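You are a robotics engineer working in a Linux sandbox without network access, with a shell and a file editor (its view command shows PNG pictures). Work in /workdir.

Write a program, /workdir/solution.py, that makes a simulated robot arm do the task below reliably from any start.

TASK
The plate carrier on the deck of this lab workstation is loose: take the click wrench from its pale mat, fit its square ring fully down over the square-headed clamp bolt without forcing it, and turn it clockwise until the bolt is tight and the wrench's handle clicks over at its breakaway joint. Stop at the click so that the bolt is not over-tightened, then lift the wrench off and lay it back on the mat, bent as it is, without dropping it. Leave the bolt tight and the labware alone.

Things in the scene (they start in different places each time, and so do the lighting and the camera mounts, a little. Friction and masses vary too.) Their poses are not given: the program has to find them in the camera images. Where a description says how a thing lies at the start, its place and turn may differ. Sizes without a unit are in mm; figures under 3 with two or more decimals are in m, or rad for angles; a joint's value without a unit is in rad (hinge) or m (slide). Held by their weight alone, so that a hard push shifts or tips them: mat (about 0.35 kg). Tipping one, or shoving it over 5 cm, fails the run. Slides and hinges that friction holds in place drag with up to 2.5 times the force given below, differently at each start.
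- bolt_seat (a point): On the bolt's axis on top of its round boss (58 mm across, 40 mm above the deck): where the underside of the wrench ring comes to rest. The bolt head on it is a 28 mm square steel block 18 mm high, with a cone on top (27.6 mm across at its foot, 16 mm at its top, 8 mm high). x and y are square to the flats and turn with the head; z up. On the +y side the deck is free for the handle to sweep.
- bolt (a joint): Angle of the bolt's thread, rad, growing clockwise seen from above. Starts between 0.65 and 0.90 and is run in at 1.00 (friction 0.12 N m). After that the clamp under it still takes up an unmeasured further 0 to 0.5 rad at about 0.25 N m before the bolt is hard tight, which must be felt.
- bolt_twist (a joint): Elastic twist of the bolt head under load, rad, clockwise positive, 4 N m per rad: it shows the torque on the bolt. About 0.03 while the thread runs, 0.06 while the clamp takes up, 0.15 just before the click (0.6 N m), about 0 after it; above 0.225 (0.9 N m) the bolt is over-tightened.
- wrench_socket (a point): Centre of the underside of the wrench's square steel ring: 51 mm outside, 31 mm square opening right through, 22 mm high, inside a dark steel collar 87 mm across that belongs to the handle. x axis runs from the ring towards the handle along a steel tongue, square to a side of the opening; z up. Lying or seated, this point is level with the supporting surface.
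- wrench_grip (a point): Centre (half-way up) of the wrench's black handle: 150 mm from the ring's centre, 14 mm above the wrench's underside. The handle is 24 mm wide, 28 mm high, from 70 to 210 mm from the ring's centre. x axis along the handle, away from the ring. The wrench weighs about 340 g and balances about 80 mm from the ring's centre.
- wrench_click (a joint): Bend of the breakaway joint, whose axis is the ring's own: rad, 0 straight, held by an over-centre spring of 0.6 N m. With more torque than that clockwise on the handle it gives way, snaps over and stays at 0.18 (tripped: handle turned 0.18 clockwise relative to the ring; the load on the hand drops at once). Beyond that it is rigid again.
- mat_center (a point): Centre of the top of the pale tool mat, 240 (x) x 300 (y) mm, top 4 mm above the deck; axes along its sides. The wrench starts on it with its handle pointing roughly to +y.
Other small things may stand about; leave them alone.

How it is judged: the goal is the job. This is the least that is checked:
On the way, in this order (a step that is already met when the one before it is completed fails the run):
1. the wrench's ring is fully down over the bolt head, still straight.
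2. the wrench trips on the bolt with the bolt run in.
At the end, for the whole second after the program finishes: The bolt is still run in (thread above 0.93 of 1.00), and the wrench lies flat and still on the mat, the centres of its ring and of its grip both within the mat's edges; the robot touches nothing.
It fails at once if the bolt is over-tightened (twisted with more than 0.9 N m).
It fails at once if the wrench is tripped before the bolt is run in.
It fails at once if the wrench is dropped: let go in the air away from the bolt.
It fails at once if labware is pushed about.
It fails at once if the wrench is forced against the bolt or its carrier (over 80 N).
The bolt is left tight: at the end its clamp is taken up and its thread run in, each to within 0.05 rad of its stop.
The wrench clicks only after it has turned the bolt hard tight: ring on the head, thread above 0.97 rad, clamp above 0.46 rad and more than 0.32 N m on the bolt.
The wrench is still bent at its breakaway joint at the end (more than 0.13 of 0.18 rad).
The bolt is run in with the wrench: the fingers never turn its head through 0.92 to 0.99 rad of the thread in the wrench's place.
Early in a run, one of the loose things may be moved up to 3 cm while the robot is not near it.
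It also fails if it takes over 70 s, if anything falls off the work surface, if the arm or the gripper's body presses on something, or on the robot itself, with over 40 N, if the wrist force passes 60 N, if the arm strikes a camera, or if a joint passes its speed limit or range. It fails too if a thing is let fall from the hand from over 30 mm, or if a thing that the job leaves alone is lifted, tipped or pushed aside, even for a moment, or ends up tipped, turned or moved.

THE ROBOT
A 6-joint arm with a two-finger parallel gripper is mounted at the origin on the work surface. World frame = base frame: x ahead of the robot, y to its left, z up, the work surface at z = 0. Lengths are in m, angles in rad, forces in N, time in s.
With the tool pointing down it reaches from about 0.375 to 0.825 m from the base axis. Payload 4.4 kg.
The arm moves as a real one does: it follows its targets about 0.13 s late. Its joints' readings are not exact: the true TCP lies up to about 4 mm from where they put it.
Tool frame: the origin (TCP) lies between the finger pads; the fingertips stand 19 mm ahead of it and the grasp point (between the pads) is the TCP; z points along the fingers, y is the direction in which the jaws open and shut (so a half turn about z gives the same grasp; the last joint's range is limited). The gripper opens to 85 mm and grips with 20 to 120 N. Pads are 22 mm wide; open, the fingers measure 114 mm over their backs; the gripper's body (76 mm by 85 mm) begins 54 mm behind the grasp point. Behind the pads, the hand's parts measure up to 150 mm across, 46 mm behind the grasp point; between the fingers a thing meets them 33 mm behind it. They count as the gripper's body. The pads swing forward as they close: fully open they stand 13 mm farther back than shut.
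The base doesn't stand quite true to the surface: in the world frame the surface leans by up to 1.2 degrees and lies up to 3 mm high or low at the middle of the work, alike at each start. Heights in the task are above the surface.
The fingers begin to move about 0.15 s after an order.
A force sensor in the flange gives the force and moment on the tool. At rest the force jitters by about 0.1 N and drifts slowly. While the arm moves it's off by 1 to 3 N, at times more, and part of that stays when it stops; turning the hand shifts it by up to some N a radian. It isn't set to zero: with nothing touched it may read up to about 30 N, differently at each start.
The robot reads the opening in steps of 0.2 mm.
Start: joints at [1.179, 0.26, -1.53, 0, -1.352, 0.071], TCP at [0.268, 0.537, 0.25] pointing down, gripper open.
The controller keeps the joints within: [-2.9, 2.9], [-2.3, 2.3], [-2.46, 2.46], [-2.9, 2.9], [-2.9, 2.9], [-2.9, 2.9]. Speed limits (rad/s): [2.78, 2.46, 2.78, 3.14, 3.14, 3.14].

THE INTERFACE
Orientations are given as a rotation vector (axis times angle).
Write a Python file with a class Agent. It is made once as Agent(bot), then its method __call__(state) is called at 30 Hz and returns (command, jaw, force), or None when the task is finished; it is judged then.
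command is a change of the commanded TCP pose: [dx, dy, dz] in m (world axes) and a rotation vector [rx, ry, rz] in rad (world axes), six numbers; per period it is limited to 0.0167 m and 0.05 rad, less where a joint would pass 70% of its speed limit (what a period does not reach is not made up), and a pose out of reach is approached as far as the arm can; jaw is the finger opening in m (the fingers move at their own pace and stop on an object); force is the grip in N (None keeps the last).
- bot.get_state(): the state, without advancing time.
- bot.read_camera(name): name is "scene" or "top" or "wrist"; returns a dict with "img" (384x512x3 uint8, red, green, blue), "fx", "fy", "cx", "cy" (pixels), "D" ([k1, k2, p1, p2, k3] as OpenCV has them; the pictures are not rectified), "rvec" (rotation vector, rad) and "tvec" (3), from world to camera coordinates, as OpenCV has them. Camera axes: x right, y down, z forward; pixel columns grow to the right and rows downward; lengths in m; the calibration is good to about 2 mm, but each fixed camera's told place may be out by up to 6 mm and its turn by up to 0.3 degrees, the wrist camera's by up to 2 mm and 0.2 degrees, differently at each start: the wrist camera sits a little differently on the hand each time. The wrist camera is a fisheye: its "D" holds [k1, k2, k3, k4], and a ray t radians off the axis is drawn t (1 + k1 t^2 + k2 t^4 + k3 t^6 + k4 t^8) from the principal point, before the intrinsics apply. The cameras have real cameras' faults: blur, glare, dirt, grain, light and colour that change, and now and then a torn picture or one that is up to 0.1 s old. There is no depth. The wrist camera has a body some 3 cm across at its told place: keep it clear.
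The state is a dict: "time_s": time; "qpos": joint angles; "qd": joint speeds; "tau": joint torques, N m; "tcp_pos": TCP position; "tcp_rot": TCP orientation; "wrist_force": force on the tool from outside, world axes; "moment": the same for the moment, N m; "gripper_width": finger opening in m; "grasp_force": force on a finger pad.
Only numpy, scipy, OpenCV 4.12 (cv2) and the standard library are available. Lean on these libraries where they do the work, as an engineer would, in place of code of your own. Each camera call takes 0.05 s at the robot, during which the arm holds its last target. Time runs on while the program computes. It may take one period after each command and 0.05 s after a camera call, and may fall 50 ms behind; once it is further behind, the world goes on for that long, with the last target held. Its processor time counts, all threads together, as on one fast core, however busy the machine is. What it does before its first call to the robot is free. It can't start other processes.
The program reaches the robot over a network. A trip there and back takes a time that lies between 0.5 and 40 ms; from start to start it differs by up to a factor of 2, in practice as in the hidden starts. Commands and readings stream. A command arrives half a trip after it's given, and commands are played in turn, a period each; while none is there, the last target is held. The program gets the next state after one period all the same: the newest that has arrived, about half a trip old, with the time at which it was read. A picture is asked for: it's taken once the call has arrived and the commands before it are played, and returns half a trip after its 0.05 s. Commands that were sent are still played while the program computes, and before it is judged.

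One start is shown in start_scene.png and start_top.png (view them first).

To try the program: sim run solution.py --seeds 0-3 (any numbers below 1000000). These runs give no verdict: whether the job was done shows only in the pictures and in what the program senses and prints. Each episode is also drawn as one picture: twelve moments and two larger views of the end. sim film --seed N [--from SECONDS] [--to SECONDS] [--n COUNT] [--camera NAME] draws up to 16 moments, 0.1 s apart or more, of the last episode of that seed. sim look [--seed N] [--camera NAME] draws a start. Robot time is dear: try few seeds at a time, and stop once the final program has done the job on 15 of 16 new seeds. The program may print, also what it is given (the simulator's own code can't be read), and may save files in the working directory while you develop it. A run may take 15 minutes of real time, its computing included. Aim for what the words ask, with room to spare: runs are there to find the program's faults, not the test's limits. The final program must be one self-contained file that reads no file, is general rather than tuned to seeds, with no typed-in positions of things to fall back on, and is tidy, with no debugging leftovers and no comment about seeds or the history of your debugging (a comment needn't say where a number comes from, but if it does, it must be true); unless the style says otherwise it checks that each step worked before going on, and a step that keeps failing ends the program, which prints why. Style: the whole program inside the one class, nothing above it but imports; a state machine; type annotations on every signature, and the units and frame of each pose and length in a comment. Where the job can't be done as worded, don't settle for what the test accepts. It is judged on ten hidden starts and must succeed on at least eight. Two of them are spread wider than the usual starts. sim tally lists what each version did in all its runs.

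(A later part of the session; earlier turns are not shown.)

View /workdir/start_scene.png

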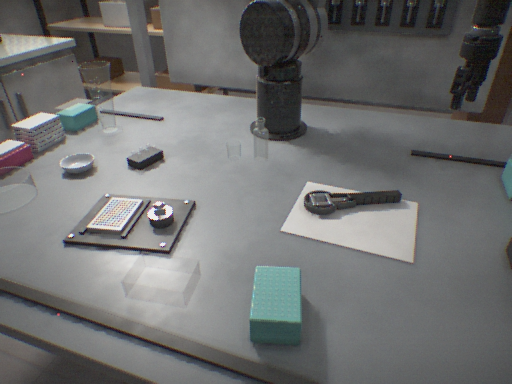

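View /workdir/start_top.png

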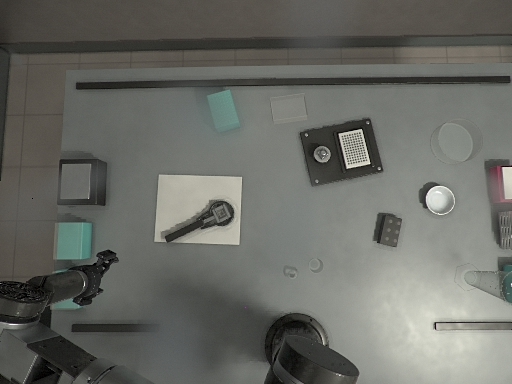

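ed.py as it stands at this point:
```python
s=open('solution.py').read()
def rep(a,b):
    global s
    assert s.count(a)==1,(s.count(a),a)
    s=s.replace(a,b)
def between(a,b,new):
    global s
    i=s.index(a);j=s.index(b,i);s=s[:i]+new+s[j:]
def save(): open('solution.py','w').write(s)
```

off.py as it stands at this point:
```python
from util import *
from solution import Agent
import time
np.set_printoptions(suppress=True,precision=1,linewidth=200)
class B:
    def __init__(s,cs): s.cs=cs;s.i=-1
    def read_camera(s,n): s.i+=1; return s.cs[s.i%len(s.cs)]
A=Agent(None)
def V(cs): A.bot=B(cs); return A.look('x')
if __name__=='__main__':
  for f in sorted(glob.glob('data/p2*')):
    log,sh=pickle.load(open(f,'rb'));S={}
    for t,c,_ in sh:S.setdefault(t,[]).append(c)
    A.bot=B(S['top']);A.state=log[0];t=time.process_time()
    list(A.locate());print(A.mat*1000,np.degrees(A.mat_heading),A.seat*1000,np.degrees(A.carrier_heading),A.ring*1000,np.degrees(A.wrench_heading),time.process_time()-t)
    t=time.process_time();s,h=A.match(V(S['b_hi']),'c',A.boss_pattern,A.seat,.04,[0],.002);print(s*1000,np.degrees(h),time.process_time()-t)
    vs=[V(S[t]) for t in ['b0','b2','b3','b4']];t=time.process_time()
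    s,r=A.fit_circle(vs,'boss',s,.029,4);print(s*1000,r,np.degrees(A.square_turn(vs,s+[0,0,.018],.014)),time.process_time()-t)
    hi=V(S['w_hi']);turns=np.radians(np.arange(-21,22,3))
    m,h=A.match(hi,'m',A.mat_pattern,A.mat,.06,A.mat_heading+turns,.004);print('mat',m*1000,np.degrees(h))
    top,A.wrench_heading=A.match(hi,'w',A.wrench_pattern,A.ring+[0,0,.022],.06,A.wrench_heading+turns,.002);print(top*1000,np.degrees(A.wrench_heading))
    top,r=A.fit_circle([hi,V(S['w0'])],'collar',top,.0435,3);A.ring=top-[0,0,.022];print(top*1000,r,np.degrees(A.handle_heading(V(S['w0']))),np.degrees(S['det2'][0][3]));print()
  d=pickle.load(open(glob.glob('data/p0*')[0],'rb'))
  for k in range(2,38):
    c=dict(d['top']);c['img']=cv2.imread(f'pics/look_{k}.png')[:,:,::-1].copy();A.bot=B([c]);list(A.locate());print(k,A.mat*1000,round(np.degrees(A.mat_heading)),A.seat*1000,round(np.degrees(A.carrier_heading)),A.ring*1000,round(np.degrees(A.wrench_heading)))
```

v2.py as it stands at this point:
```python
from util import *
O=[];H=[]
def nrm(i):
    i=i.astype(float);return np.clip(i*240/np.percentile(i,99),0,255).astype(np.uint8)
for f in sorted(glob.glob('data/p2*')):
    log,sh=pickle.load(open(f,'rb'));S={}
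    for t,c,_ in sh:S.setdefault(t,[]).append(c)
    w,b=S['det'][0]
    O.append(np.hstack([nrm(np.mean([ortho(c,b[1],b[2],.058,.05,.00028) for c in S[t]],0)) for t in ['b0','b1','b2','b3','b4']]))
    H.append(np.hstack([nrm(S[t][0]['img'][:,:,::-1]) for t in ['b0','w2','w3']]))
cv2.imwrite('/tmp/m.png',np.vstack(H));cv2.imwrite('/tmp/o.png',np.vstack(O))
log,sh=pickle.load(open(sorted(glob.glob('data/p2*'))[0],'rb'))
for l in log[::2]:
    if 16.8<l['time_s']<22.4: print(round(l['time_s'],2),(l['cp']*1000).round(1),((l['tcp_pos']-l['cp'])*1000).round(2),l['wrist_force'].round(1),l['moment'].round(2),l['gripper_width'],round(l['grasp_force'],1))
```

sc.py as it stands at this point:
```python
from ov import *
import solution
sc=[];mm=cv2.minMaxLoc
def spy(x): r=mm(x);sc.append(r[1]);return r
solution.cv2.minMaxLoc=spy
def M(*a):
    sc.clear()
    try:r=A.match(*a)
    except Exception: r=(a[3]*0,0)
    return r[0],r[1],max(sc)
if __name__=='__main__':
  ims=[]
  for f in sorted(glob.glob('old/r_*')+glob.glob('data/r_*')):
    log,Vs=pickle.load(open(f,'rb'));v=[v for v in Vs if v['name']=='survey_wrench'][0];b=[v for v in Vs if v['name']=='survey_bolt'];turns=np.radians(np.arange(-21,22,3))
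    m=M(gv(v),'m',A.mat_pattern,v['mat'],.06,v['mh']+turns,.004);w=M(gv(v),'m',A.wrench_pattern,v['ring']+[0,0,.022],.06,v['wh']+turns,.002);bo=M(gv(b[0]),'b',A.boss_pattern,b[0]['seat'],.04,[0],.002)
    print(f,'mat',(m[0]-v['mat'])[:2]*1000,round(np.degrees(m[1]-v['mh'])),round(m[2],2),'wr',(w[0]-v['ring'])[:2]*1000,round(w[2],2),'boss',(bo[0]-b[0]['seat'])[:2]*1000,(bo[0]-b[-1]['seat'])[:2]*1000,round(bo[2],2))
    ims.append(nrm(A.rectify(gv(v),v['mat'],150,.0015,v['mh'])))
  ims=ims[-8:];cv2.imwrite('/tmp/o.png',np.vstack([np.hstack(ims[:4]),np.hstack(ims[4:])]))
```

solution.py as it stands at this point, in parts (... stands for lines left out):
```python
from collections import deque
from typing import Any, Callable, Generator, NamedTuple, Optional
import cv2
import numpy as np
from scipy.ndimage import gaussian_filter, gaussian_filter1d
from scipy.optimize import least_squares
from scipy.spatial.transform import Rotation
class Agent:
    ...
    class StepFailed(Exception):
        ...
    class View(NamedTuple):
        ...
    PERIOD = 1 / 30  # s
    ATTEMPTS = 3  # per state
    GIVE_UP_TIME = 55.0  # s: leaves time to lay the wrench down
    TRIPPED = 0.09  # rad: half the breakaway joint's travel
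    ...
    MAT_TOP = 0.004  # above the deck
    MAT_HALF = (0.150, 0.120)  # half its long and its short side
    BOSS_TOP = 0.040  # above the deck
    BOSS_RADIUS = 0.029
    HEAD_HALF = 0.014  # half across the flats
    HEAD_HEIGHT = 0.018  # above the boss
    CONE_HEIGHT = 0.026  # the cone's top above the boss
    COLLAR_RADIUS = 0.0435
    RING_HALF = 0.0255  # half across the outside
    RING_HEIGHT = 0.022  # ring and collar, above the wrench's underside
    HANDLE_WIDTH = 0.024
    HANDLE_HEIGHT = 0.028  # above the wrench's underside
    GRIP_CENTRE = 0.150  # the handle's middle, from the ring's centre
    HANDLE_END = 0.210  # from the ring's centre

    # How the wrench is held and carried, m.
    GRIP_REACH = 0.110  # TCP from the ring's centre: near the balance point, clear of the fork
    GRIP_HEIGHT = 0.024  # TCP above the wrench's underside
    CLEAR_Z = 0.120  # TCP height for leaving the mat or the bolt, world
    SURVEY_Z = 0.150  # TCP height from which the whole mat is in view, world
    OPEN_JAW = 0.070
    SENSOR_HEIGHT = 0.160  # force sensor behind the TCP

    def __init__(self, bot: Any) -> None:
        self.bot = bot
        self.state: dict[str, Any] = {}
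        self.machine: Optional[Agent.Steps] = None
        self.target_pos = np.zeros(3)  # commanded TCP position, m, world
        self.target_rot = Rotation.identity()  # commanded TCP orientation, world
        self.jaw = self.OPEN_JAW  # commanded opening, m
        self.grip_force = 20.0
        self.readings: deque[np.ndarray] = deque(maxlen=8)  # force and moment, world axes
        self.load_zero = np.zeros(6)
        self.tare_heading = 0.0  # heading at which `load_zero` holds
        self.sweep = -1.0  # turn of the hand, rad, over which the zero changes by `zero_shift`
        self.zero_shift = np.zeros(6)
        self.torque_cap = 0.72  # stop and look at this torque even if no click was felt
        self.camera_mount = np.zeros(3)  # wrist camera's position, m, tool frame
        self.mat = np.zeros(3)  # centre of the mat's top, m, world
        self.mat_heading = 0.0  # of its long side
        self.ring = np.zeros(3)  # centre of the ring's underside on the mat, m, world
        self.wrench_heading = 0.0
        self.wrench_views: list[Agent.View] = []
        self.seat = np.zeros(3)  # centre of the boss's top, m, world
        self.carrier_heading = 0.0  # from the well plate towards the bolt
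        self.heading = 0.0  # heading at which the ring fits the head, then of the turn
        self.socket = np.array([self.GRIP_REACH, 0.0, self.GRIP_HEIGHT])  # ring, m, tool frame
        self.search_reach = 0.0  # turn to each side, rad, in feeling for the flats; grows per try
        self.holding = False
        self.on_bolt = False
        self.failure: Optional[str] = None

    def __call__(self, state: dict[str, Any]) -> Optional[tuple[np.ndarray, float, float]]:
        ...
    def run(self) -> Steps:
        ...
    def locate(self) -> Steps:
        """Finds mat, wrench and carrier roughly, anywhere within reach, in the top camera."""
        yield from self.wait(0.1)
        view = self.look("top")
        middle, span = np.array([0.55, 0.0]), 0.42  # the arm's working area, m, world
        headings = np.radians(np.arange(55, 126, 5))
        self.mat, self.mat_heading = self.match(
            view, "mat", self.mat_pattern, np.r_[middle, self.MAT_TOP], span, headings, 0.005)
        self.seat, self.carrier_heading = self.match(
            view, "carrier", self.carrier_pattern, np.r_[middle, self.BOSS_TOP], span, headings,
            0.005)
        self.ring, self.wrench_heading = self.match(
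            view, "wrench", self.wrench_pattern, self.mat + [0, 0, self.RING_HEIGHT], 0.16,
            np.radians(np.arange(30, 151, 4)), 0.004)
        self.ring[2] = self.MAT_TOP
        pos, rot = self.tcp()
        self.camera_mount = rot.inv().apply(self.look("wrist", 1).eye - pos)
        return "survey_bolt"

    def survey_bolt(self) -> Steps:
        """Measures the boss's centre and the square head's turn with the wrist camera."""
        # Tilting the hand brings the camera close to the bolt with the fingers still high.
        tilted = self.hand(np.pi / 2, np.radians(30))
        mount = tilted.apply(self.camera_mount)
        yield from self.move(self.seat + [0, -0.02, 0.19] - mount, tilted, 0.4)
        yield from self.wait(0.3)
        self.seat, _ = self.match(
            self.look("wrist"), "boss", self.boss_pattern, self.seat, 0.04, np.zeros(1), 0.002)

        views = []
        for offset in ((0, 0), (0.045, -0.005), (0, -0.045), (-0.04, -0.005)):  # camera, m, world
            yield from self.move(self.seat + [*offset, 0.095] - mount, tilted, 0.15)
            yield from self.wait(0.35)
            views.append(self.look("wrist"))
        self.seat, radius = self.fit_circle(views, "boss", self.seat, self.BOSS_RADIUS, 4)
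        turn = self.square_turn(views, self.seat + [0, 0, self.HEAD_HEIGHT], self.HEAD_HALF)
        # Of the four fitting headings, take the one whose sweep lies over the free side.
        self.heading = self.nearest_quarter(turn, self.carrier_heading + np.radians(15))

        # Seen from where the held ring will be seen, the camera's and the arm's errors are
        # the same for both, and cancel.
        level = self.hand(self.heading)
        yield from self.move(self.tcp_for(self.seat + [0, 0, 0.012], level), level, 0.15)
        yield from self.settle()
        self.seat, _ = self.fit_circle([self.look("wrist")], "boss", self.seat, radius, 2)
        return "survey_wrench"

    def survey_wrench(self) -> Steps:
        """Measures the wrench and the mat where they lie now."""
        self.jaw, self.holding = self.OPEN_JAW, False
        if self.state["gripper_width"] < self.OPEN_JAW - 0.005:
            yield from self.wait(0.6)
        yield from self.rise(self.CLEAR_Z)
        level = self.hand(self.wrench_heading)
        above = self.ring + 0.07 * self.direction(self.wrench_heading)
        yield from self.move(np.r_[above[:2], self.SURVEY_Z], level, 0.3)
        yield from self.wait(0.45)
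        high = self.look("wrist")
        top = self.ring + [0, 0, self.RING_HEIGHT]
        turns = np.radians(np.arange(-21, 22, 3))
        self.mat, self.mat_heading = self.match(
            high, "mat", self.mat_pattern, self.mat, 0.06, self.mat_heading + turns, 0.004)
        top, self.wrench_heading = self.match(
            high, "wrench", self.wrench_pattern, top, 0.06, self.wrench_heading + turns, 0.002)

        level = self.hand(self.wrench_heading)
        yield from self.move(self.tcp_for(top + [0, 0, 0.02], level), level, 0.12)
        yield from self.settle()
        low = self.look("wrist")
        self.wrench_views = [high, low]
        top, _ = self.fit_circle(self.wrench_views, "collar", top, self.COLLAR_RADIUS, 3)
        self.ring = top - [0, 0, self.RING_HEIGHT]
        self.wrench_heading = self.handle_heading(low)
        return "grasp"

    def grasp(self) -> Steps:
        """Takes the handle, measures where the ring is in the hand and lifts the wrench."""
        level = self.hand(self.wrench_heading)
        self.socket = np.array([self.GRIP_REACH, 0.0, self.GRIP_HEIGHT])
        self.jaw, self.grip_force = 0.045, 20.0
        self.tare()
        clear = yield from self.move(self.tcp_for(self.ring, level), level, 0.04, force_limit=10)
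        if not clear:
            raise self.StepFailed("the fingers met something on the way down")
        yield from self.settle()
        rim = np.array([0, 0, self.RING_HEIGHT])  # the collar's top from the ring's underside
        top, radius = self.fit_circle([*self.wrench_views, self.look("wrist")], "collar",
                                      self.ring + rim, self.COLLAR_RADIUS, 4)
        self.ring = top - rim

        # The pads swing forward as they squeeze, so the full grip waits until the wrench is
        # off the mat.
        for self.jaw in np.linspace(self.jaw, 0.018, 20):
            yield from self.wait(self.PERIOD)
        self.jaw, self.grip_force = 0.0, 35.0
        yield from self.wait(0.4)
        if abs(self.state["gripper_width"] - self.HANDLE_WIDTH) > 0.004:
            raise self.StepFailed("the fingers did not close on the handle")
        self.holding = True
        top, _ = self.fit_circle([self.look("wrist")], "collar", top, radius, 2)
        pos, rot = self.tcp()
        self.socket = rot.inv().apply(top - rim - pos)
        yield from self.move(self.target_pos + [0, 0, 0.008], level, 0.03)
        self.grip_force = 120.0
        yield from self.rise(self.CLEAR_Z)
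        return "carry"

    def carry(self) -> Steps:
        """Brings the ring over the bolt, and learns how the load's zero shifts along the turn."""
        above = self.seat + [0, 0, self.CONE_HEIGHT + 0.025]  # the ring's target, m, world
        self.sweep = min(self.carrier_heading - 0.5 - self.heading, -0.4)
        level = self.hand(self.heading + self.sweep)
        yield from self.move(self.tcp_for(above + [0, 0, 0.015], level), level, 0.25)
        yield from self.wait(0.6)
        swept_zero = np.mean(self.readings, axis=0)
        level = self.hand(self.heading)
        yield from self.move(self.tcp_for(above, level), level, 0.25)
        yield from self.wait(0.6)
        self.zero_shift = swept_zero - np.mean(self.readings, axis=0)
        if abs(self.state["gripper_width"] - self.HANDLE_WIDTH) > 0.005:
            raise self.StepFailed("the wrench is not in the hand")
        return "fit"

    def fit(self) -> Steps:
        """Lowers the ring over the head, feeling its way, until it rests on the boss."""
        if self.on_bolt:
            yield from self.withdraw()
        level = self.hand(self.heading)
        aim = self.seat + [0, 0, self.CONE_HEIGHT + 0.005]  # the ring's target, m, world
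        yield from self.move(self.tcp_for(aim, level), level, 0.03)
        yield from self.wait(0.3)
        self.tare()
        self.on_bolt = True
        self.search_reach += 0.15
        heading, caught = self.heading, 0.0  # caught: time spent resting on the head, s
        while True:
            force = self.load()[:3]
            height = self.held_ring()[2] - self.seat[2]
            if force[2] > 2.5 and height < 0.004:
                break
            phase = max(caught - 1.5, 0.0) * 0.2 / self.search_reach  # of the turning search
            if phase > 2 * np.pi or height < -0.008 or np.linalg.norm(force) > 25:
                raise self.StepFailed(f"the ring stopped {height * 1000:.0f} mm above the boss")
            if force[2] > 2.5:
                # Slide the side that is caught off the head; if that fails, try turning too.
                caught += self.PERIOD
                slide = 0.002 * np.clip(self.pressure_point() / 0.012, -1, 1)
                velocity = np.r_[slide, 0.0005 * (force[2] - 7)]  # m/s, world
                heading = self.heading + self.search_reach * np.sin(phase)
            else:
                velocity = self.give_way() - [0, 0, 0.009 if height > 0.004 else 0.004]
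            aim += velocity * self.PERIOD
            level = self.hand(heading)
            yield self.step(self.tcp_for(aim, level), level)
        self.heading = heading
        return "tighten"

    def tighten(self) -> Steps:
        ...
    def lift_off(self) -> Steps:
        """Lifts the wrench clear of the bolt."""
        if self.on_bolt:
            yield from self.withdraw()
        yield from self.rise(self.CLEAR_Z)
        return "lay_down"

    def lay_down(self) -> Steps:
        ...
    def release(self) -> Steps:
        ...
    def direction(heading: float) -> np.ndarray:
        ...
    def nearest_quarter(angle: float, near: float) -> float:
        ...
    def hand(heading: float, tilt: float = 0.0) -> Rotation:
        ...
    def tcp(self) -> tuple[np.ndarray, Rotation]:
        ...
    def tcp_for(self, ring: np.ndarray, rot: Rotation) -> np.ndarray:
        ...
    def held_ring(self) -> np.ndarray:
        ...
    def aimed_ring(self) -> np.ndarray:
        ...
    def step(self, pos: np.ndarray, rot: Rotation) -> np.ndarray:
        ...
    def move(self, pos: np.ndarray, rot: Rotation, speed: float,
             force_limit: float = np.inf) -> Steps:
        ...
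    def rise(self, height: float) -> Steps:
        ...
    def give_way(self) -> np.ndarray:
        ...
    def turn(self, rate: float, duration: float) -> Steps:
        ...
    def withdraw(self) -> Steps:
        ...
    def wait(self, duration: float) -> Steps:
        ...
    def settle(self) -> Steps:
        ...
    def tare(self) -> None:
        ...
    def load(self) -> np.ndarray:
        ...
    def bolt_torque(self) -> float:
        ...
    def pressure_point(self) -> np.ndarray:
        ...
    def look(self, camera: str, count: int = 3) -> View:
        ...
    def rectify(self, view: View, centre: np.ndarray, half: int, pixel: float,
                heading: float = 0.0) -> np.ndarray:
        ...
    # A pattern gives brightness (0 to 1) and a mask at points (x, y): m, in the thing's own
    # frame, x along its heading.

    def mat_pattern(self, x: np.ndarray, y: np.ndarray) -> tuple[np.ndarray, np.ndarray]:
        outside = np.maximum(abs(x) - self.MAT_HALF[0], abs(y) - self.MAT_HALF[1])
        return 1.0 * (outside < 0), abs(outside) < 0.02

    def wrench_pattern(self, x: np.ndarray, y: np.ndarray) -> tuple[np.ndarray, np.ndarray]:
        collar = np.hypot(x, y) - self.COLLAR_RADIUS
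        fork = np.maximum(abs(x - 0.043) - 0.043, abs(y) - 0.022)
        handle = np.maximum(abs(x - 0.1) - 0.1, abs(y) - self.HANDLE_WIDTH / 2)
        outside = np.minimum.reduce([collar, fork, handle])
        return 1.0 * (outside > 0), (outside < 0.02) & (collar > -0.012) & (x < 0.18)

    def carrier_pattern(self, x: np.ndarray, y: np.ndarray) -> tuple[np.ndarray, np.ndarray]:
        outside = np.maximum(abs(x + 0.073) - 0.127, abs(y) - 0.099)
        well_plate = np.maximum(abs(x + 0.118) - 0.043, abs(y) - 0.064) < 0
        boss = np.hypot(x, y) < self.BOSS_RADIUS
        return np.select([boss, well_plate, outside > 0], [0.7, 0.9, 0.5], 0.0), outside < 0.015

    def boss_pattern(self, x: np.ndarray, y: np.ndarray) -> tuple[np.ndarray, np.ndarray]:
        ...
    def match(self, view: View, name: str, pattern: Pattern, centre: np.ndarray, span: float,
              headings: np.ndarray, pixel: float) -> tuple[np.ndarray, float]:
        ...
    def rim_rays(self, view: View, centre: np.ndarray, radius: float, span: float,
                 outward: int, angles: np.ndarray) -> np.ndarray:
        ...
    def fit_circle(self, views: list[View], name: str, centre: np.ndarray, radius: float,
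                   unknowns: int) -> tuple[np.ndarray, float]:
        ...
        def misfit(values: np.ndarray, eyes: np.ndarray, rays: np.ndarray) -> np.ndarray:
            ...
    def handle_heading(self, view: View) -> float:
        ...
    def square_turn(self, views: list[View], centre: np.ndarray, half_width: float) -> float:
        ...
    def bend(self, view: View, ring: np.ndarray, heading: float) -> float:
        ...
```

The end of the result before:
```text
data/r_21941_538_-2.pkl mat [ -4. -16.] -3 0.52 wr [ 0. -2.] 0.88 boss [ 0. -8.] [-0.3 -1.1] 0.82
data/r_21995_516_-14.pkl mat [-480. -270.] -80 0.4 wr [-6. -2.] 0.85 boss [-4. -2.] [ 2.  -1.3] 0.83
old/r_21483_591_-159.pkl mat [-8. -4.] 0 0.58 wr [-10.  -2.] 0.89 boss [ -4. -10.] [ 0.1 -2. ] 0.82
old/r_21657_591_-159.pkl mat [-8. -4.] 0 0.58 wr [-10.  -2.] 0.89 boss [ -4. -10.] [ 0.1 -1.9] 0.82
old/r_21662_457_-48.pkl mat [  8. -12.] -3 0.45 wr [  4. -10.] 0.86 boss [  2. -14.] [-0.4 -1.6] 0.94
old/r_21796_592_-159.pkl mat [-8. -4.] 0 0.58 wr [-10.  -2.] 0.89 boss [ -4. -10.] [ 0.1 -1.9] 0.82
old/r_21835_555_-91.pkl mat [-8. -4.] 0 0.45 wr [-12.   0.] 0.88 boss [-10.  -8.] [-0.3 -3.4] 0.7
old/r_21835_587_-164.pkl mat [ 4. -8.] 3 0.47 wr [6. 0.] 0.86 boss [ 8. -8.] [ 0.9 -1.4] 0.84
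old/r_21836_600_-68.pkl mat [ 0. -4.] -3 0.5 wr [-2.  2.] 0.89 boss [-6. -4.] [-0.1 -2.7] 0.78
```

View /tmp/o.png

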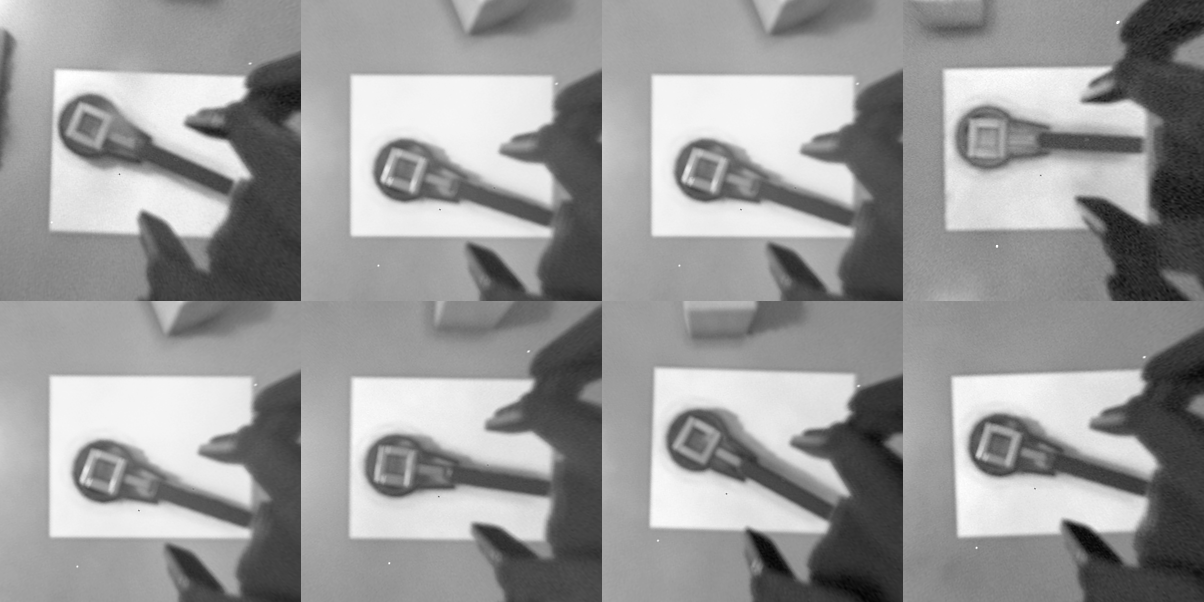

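```bash
cd /workdir; python3 - <<'E'
from ed import *
rep('''    def wrench_pattern(''','''    def mat_end_pattern(self, x: np.ndarray, y: np.ndarray) -> tuple[np.ndarray, np.ndarray]:
        """The mat's half under the ring: the fingers hide the rest from the wrist camera."""
        shade, mask = self.mat_pattern(x, y)
        return shade, mask & (x < 0)

    def wrench_pattern(''')
rep('''high, "mat", self.mat_pattern,''','''high, "mat", self.mat_end_pattern,''')
rep("from which the whole mat is in view","for the first close look at the wrench")
rep('''            level = self.hand(heading)
            yield self.step(self.tcp_for(aim, level), level)
        self.heading = heading
''','''            level = self.hand(self.heading)
            yield self.step(self.tcp_for(aim, level), level)
''')
rep('''heading = self.heading + self.search_reach''','''self.heading = self.fit_heading + self.search_reach''')
rep('''        heading, caught = self.heading, 0.0  # caught: time spent resting on the head, s
''','''        caught = 0.0  # time spent resting on the head, s
''')
rep('''            yield from self.withdraw()
        level = self.hand(self.heading)
''','''            yield from self.withdraw()
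        self.heading = self.fit_heading
        level = self.hand(self.heading)
''')
rep('''        self.heading = 0.0  # heading at which the ring fits the head, then of the turn
''','''        self.fit_heading = 0.0  # at which the ring fits the head
        self.heading = 0.0  # commanded, while the wrench is at the bolt
''')
rep("self.heading = self.nearest_quarter(","self.fit_heading = self.nearest_quarter(")
rep('''        level = self.hand(self.heading)
        yield from self.move(self.tcp_for(self.seat + [0, 0, 0.012]''','''        level = self.hand(self.fit_heading)
        yield from self.move(self.tcp_for(self.seat + [0, 0, 0.012]''')
rep('''        self.sweep = min(''','''        self.heading = self.fit_heading
        self.sweep = min(''')
save()
E
sed -i 's/A.mat_pattern,v/A.mat_end_pattern,v/' sc.py; python3 sc.py | cut -c1-60; cat > sc2.py <<'E'
from sc import *
d=pickle.load(open(glob.glob('data/p0*')[0],'rb'));T=[];om=A.match;out=[]
def m2(*a): sc.clear();r=om(*a);out.append(max(sc));return r
A.match=m2;P=[]
for k in range(2,78):
    c=dict(d['top']);c['img']=cv2.imread(f'pics/look_{k}.png')[:,:,::-1].copy();A.bot=B([c]);A.state=d['st'];list(A.locate())
    P.append([*A.mat[:2],A.mat_heading,*A.seat[:2],A.carrier_heading,*A.ring[:2],A.wrench_heading])
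    im=c['img'][:,:,::-1].copy()
    for p,h in ((A.mat,A.mat_heading),(A.seat,A.carrier_heading),(A.ring,A.wrench_heading)):
        q=project(c,np.array([p,p+.15*A.direction(h)])).astype(int);cv2.line(im,tuple(q[0]),tuple(q[1]),(0,0,255),1);cv2.circle(im,tuple(q[0]),3,(0,255,0),1)
    T.append(im[90:280,140:410])
np.set_printoptions(precision=2);o=np.reshape(out,(-1,3));print(np.sort(o,0)[:4],np.min(P,0),np.max(P,0))
cv2.imwrite('/tmp/m.png',np.vstack([np.hstack(T[i:i+7]) for i in range(34,76,7)]))
E
python3 sc2.py
```

View /tmp/m.png

```text
data/r_21941_538_-2.pkl mat [-4. -8.] -3 0.96 wr [ 0. -2.] 0
data/r_21995_516_-14.pkl mat [-4. -4.] 0 0.72 wr [-6. -2.] 0
old/r_21483_591_-159.pkl mat [-8.  0.] 0 0.97 wr [-10.  -2.]
old/r_21657_591_-159.pkl mat [-8.  0.] 0 0.97 wr [-10.  -2.]
old/r_21662_457_-48.pkl mat [  4. -12.] 0 0.93 wr [  4. -10.
old/r_21796_592_-159.pkl mat [-8.  0.] 0 0.97 wr [-10.  -2.]
old/r_21835_555_-91.pkl mat [-8.  0.] 0 0.94 wr [-12.   0.] 
old/r_21835_587_-164.pkl mat [0. 0.] 3 0.96 wr [6. 0.] 0.86 
old/r_21836_600_-68.pkl mat [0. 0.] -3 0.96 wr [-2.  2.] 0.8
[[0.64 0.6  0.74]
 [0.65 0.61 0.78]
 [0.66 0.62 0.78]
 [0.67 0.64 0.79]] [ 0.37  0.1   1.4   0.44 -0.26  1.4   0.36  0.04  1.36] [0.65 0.36 1.75 0.72 0.01 1.75 0.65 0.28 2.13]
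```

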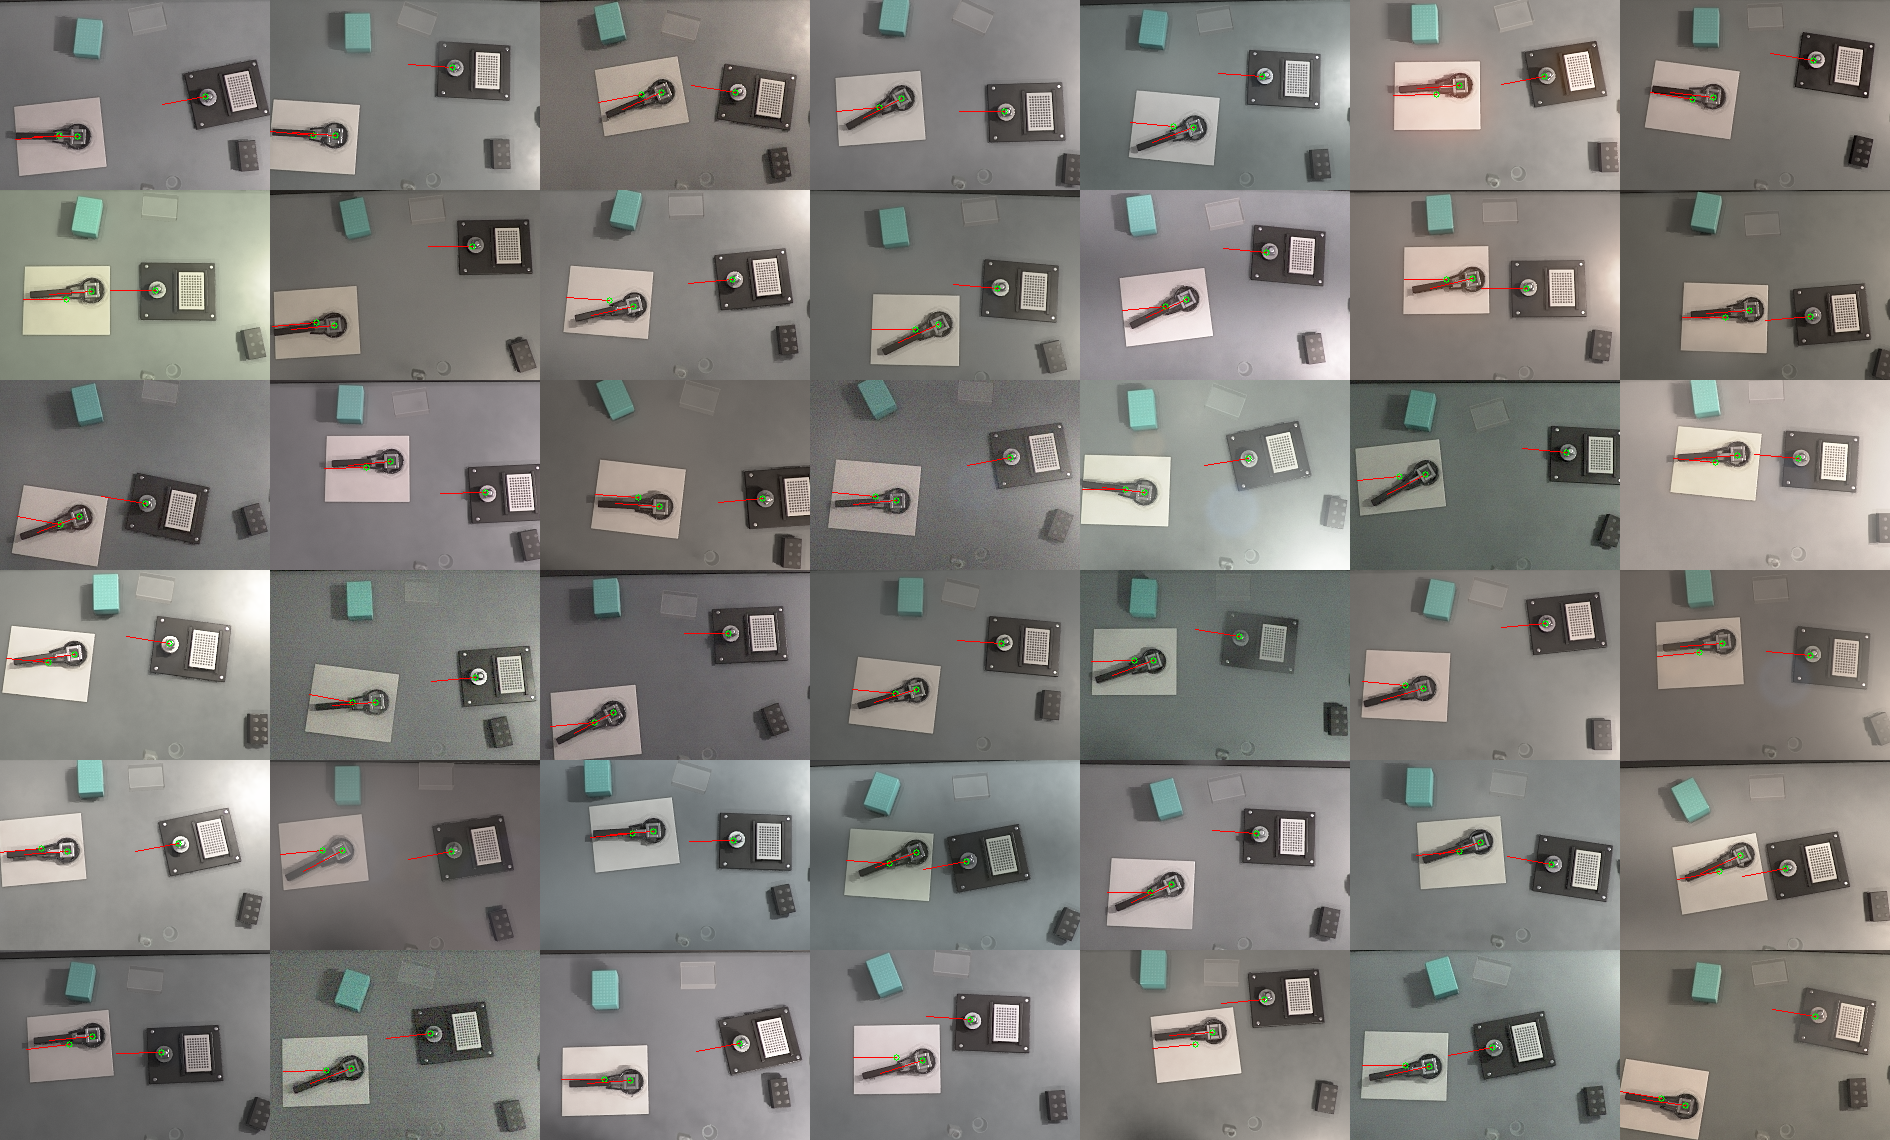

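```bash
cd /workdir; python3 - <<'E'
from ed import *
rep('''        for self.jaw in np.linspace(self.jaw, 0.018, 20):
''','''        for opening in np.linspace(self.jaw, 0.018, 20):
            self.jaw = float(opening)
''')
rep("0.42  # the arm","0.46  # the arm")
rep('''        outside = np.maximum(abs(x + 0.073)''','''        """A dark plate with the bright boss, at the origin, and the white well plate behind it."""
        outside = np.maximum(abs(x + 0.073)''')
save()
E
cat >> sc2.py <<'E'
P=np.array(P);seed=lambda i:i+1 if i<36 else 100+i-36
for j,n in enumerate('mx my mh bx by bh rx ry rh'.split()):
    o=np.argsort(P[:,j]);print(n,[(seed(int(i)),round(float(P[i,j]),2)) for i in (*o[:2],*o[-2:])])
dd=np.hypot(P[:,3]-.8,P[:,4]-.15);print([(seed(int(i)),round(float(dd[i]),2)) for i in np.argsort(dd)[:4]])
dd=np.hypot(P[:,3]-.25,P[:,4]-.02);print([(seed(int(i)),round(float(dd[i]),2)) for i in np.argsort(dd)[:4]])
E
python3 sc2.py | tail -11; sed -n 60,365p solution.py
```

```text
mx [(31, 0.37), (121, 0.37), (14, 0.64), (128, 0.65)]
my [(137, 0.1), (25, 0.12), (139, 0.36), (126, 0.36)]
mh [(6, 1.4), (12, 1.4), (100, 1.75), (132, 1.75)]
bx [(11, 0.44), (34, 0.46), (124, 0.71), (137, 0.72)]
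by [(114, -0.26), (117, -0.24), (112, 0.01), (138, 0.01)]
bh [(2, 1.4), (4, 1.4), (129, 1.75), (138, 1.75)]
rx [(139, 0.36), (27, 0.39), (25, 0.65), (128, 0.65)]
ry [(137, 0.04), (25, 0.05), (106, 0.28), (116, 0.28)]
rh [(33, 1.36), (104, 1.43), (121, 2.06), (4, 2.13)]
[(18, 0.24), (33, 0.24), (123, 0.24), (136, 0.25)]
[(112, 0.22), (34, 0.22), (1, 0.22), (7, 0.25)]
    GRIP_HEIGHT = 0.024  # TCP above the wrench's underside
    CLEAR_Z = 0.120  # TCP height for leaving the mat or the bolt, world
    SURVEY_Z = 0.150  # TCP height for the first close look at the wrench, world
    OPEN_JAW = 0.070
    SENSOR_HEIGHT = 0.160  # force sensor behind the TCP

    def __init__(self, bot: Any) -> None:
        self.bot = bot
        self.state: dict[str, Any] = {}
        self.machine: Optional[Agent.Steps] = None
        self.target_pos = np.zeros(3)  # commanded TCP position, m, world
        self.target_rot = Rotation.identity()  # commanded TCP orientation, world
        self.jaw = self.OPEN_JAW  # commanded opening, m
        self.grip_force = 20.0
        self.readings: deque[np.ndarray] = deque(maxlen=8)  # force and moment, world axes
        self.load_zero = np.zeros(6)
        self.tare_heading = 0.0  # heading at which `load_zero` holds
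        self.sweep = -1.0  # turn of the hand, rad, over which the zero changes by `zero_shift`
        self.zero_shift = np.zeros(6)
        self.torque_cap = 0.72  # stop and look at this torque even if no click was felt
        self.camera_mount = np.zeros(3)  # wrist camera's position, m, tool frame
        self.mat = np.zeros(3)  # centre of the mat's top, m, world
        self.mat_heading = 0.0  # of its long side
        self.ring = np.zeros(3)  # centre of the ring's underside on the mat, m, world
        self.wrench_heading = 0.0
        self.wrench_views: list[Agent.View] = []
        self.seat = np.zeros(3)  # centre of the boss's top, m, world
        self.carrier_heading = 0.0  # from the well plate towards the bolt
        self.fit_heading = 0.0  # at which the ring fits the head
        self.heading = 0.0  # commanded, while the wrench is at the bolt
        self.socket = np.array([self.GRIP_REACH, 0.0, self.GRIP_HEIGHT])  # ring, m, tool frame
        self.search_reach = 0.0  # turn to each side, rad, in feeling for the flats; grows per try
        self.holding = False
        self.on_bolt = False
        self.failure: Optional[str] = None

    def __call__(self, state: dict[str, Any]) -> Optional[tuple[np.ndarray, float, float]]:
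        self.state = state
        self.readings.append(np.r_[state["wrist_force"], state["moment"]])
        if self.machine is None:
            self.target_pos, self.target_rot = self.tcp()
            self.machine = self.run()
        command = next(self.machine, None)
        return None if command is None else (command, self.jaw, self.grip_force)

    # ------------------------------------------------------------------ state machine

    def run(self) -> Steps:
        """Runs the states. One that fails is tried again; one that keeps failing ends the job."""
        states = {
            "locate": self.locate,
            "survey_bolt": self.survey_bolt,
            "survey_wrench": self.survey_wrench,
            "grasp": self.grasp,
            "carry": self.carry,
            "fit": self.fit,
            "tighten": self.tighten,
            "lift_off": self.lift_off,
            "lay_down": self.lay_down,
            "release": self.release,
        }
        retry_from = {"grasp": "survey_wrench"}
        put_away = ("lift_off", "lay_down", "release")
        failures = dict.fromkeys(states, 0)
        name = "locate"
        while name != "done":
            try:
                name = yield from states[name]()
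            except self.StepFailed as error:
                print(f"{name}: {error}")
                failures[name] += 1
                late = self.state["time_s"] > self.GIVE_UP_TIME and name not in put_away
                if failures[name] < self.ATTEMPTS and not late:
                    name = retry_from.get(name, name)
                    continue
                self.failure = self.failure or f"{name} failed: {error}"
                name = "lift_off" if self.holding and name not in put_away else "done"
        print(f"Gave up, {self.failure}" if self.failure else "Bolt tight, wrench back on its mat.")

    def locate(self) -> Steps:
        """Finds mat, wrench and carrier roughly, anywhere within reach, in the top camera."""
        yield from self.wait(0.1)
        view = self.look("top")
        middle, span = np.array([0.55, 0.0]), 0.46  # the arm's working area, m, world
        headings = np.radians(np.arange(55, 126, 5))
        self.mat, self.mat_heading = self.match(
            view, "mat", self.mat_pattern, np.r_[middle, self.MAT_TOP], span, headings, 0.005)
        self.seat, self.carrier_heading = self.match(
            view, "carrier", self.carrier_pattern, np.r_[middle, self.BOSS_TOP], span, headings,
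            0.005)
        self.ring, self.wrench_heading = self.match(
            view, "wrench", self.wrench_pattern, self.mat + [0, 0, self.RING_HEIGHT], 0.16,
            np.radians(np.arange(30, 151, 4)), 0.004)
        self.ring[2] = self.MAT_TOP
        pos, rot = self.tcp()
        self.camera_mount = rot.inv().apply(self.look("wrist", 1).eye - pos)
        return "survey_bolt"

    def survey_bolt(self) -> Steps:
        """Measures the boss's centre and the square head's turn with the wrist camera."""
        # Tilting the hand brings the camera close to the bolt with the fingers still high.
        tilted = self.hand(np.pi / 2, np.radians(30))
        mount = tilted.apply(self.camera_mount)
        yield from self.move(self.seat + [0, -0.02, 0.19] - mount, tilted, 0.4)
        yield from self.wait(0.3)
        self.seat, _ = self.match(
            self.look("wrist"), "boss", self.boss_pattern, self.seat, 0.04, np.zeros(1), 0.002)

        views = []
        for offset in ((0, 0), (0.045, -0.005), (0, -0.045), (-0.04, -0.005)):  # camera, m, world
            yield from self.move(self.seat + [*offset, 0.095] - mount, tilted, 0.15)
            yield from self.wait(0.35)
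            views.append(self.look("wrist"))
        self.seat, radius = self.fit_circle(views, "boss", self.seat, self.BOSS_RADIUS, 4)
        turn = self.square_turn(views, self.seat + [0, 0, self.HEAD_HEIGHT], self.HEAD_HALF)
        # Of the four fitting headings, take the one whose sweep lies over the free side.
        self.fit_heading = self.nearest_quarter(turn, self.carrier_heading + np.radians(15))

        # Seen from where the held ring will be seen, the camera's and the arm's errors are
        # the same for both, and cancel.
        level = self.hand(self.fit_heading)
        yield from self.move(self.tcp_for(self.seat + [0, 0, 0.012], level), level, 0.15)
        yield from self.settle()
        self.seat, _ = self.fit_circle([self.look("wrist")], "boss", self.seat, radius, 2)
        return "survey_wrench"

    def survey_wrench(self) -> Steps:
        """Measures the wrench and the mat where they lie now."""
        self.jaw, self.holding = self.OPEN_JAW, False
        if self.state["gripper_width"] < self.OPEN_JAW - 0.005:
            yield from self.wait(0.6)
        yield from self.rise(self.CLEAR_Z)
        level = self.hand(self.wrench_heading)
        above = self.ring + 0.07 * self.direction(self.wrench_heading)
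        yield from self.move(np.r_[above[:2], self.SURVEY_Z], level, 0.3)
        yield from self.wait(0.45)
        high = self.look("wrist")
        top = self.ring + [0, 0, self.RING_HEIGHT]
        turns = np.radians(np.arange(-21, 22, 3))
        self.mat, self.mat_heading = self.match(
            high, "mat", self.mat_end_pattern, self.mat, 0.06, self.mat_heading + turns, 0.004)
        top, self.wrench_heading = self.match(
            high, "wrench", self.wrench_pattern, top, 0.06, self.wrench_heading + turns, 0.002)

        level = self.hand(self.wrench_heading)
        yield from self.move(self.tcp_for(top + [0, 0, 0.02], level), level, 0.12)
        yield from self.settle()
        low = self.look("wrist")
        self.wrench_views = [high, low]
        top, _ = self.fit_circle(self.wrench_views, "collar", top, self.COLLAR_RADIUS, 3)
        self.ring = top - [0, 0, self.RING_HEIGHT]
        self.wrench_heading = self.handle_heading(low)
        return "grasp"

    def grasp(self) -> Steps:
        """Takes the handle, measures where the ring is in the hand and lifts the wrench."""
        level = self.hand(self.wrench_heading)
        self.socket = np.array([self.GRIP_REACH, 0.0, self.GRIP_HEIGHT])
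        self.jaw, self.grip_force = 0.045, 20.0
        self.tare()
        clear = yield from self.move(self.tcp_for(self.ring, level), level, 0.04, force_limit=10)
        if not clear:
            raise self.StepFailed("the fingers met something on the way down")
        yield from self.settle()
        rim = np.array([0, 0, self.RING_HEIGHT])  # the collar's top from the ring's underside
        top, radius = self.fit_circle([*self.wrench_views, self.look("wrist")], "collar",
                                      self.ring + rim, self.COLLAR_RADIUS, 4)
        self.ring = top - rim

        # The pads swing forward as they squeeze, so the full grip waits until the wrench is
        # off the mat.
        for opening in np.linspace(self.jaw, 0.018, 20):
            self.jaw = float(opening)
            yield from self.wait(self.PERIOD)
        self.jaw, self.grip_force = 0.0, 35.0
        yield from self.wait(0.4)
        if abs(self.state["gripper_width"] - self.HANDLE_WIDTH) > 0.004:
            raise self.StepFailed("the fingers did not close on the handle")
        self.holding = True
        top, _ = self.fit_circle([self.look("wrist")], "collar", top, radius, 2)
        pos, rot = self.tcp()
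        self.socket = rot.inv().apply(top - rim - pos)
        yield from self.move(self.target_pos + [0, 0, 0.008], level, 0.03)
        self.grip_force = 120.0
        yield from self.rise(self.CLEAR_Z)
        return "carry"

    def carry(self) -> Steps:
        """Brings the ring over the bolt, and learns how the load's zero shifts along the turn."""
        above = self.seat + [0, 0, self.CONE_HEIGHT + 0.025]  # the ring's target, m, world
        self.heading = self.fit_heading
        self.sweep = min(self.carrier_heading - 0.5 - self.heading, -0.4)
        level = self.hand(self.heading + self.sweep)
        yield from self.move(self.tcp_for(above + [0, 0, 0.015], level), level, 0.25)
        yield from self.wait(0.6)
        swept_zero = np.mean(self.readings, axis=0)
        level = self.hand(self.heading)
        yield from self.move(self.tcp_for(above, level), level, 0.25)
        yield from self.wait(0.6)
        self.zero_shift = swept_zero - np.mean(self.readings, axis=0)
        if abs(self.state["gripper_width"] - self.HANDLE_WIDTH) > 0.005:
            raise self.StepFailed("the wrench is not in the hand")
        return "fit"

    def fit(self) -> Steps:
        """Lowers the ring over the head, feeling its way, until it rests on the boss."""
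        if self.on_bolt:
            yield from self.withdraw()
        self.heading = self.fit_heading
        level = self.hand(self.heading)
        aim = self.seat + [0, 0, self.CONE_HEIGHT + 0.005]  # the ring's target, m, world
        yield from self.move(self.tcp_for(aim, level), level, 0.03)
        yield from self.wait(0.3)
        self.tare()
        self.on_bolt = True
        self.search_reach += 0.15
        caught = 0.0  # time spent resting on the head, s
        while True:
            force = self.load()[:3]
            height = self.held_ring()[2] - self.seat[2]
            if force[2] > 2.5 and height < 0.004:
                break
            phase = max(caught - 1.5, 0.0) * 0.2 / self.search_reach  # of the turning search
            if phase > 2 * np.pi or height < -0.008 or np.linalg.norm(force) > 25:
                raise self.StepFailed(f"the ring stopped {height * 1000:.0f} mm above the boss")
            if force[2] > 2.5:
                # Slide the side that is caught off the head; if that fails, try turning too.
                caught += self.PERIOD
                slide = 0.002 * np.clip(self.pressure_point() / 0.012, -1, 1)
                velocity = np.r_[slide, 0.0005 * (force[2] - 7)]  # m/s, world
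                self.heading = self.fit_heading + self.search_reach * np.sin(phase)
            else:
                velocity = self.give_way() - [0, 0, 0.009 if height > 0.004 else 0.004]
            aim += velocity * self.PERIOD
            level = self.hand(self.heading)
            yield self.step(self.tcp_for(aim, level), level)
        return "tighten"

    def tighten(self) -> Steps:
        """Turns clockwise until the load drops at the click, and checks that it has clicked."""
        yield from self.turn(0.0, 0.4)
        recent: deque[float] = deque(maxlen=15)  # torques of the last half second
        rate = 0.0  # rad/s, clockwise
        while True:
            torque = self.bolt_torque()
            recent.append(torque)
            if max(recent) - torque > 0.25 or torque > self.torque_cap:
                break
            if self.tare_heading - self.heading > 1.6 or self.state["qpos"][5] > 2.85:
                raise self.StepFailed("the turn ran out of room without a click")
            if np.linalg.norm(self.load()[:3]) > 40:
                raise self.StepFailed("the ring binds on the head")
            wanted = np.interp(torque, [0.35, 0.5, 0.65], [0.2, 0.1, 0.06])
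            rate = min(rate + 0.15 * self.PERIOD, wanted)
            yield from self.turn(rate, self.PERIOD)
        yield from self.turn(0.0, 0.3)

        # Either sign of the click is enough: turning on after it would over-tighten the bolt.
        felt = max(recent) - self.bolt_torque() > 0.4
        seen = self.bend(self.look("wrist"), self.held_ring(), self.heading) > self.TRIPPED
        if not (felt or seen):
            if torque > self.torque_cap:
                self.torque_cap += 0.06
            raise self.StepFailed("the wrench has not clicked")
        # Back into the middle of the ring's play, so that it lifts off freely.
        yield from self.turn(-0.04, 0.3)
        yield from self.turn(-0.08, 0.6)
        return "lift_off"

    def lift_off(self) -> Steps:
        """Lifts the wrench clear of the bolt."""
        if self.on_bolt:
            yield from self.withdraw()
        yield from self.rise(self.CLEAR_Z)
        return "lay_down"

    def lay_down(self) -> Steps:
        """Lowers the wrench along the middle of the mat until the mat carries it."""
        self.wrench_heading = self.mat_heading
        level = self.hand(self.wrench_heading)
        middle = (self.HANDLE_END - self.COLLAR_RADIUS) / 2  # from the ring's centre, m
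        self.ring[:2] = (self.mat - middle * self.direction(self.wrench_heading))[:2]
        yield from self.move(self.tcp_for(self.ring + [0, 0, 0.08], level), level, 0.25)
        aim = self.ring + [0, 0, 0.009]  # the ring's target, m, world
        yield from self.move(self.tcp_for(aim, level), level, 0.08)
        self.grip_force = 35.0  # a light grip lets the wrench settle flat as it lands
        yield from self.wait(0.4)
        self.tare()
        while self.load()[2] < 2:
            if aim[2] < self.ring[2] - 0.012:
                raise self.StepFailed("the wrench did not meet the mat")
            aim[2] -= 0.004 * self.PERIOD
            yield self.step(self.tcp_for(aim, level), level)
        return "release"

    def release(self) -> Steps:
        """Lets go, backs away and checks that the wrench lies on the mat, bent."""
        self.jaw, self.grip_force, self.holding = 0.055, 20.0, False
        yield from self.wait(0.7)
        if self.state["gripper_width"] < 0.04:
            raise self.StepFailed("the fingers did not open")
        yield from self.rise(self.CLEAR_Z)
        yield from self.wait(0.5)
        view = self.look("wrist")
        rim = np.array([0, 0, self.RING_HEIGHT])  # the collar's top from the ring's underside
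        top, heading = self.match(view, "wrench", self.wrench_pattern, self.ring + rim, 0.04,
```

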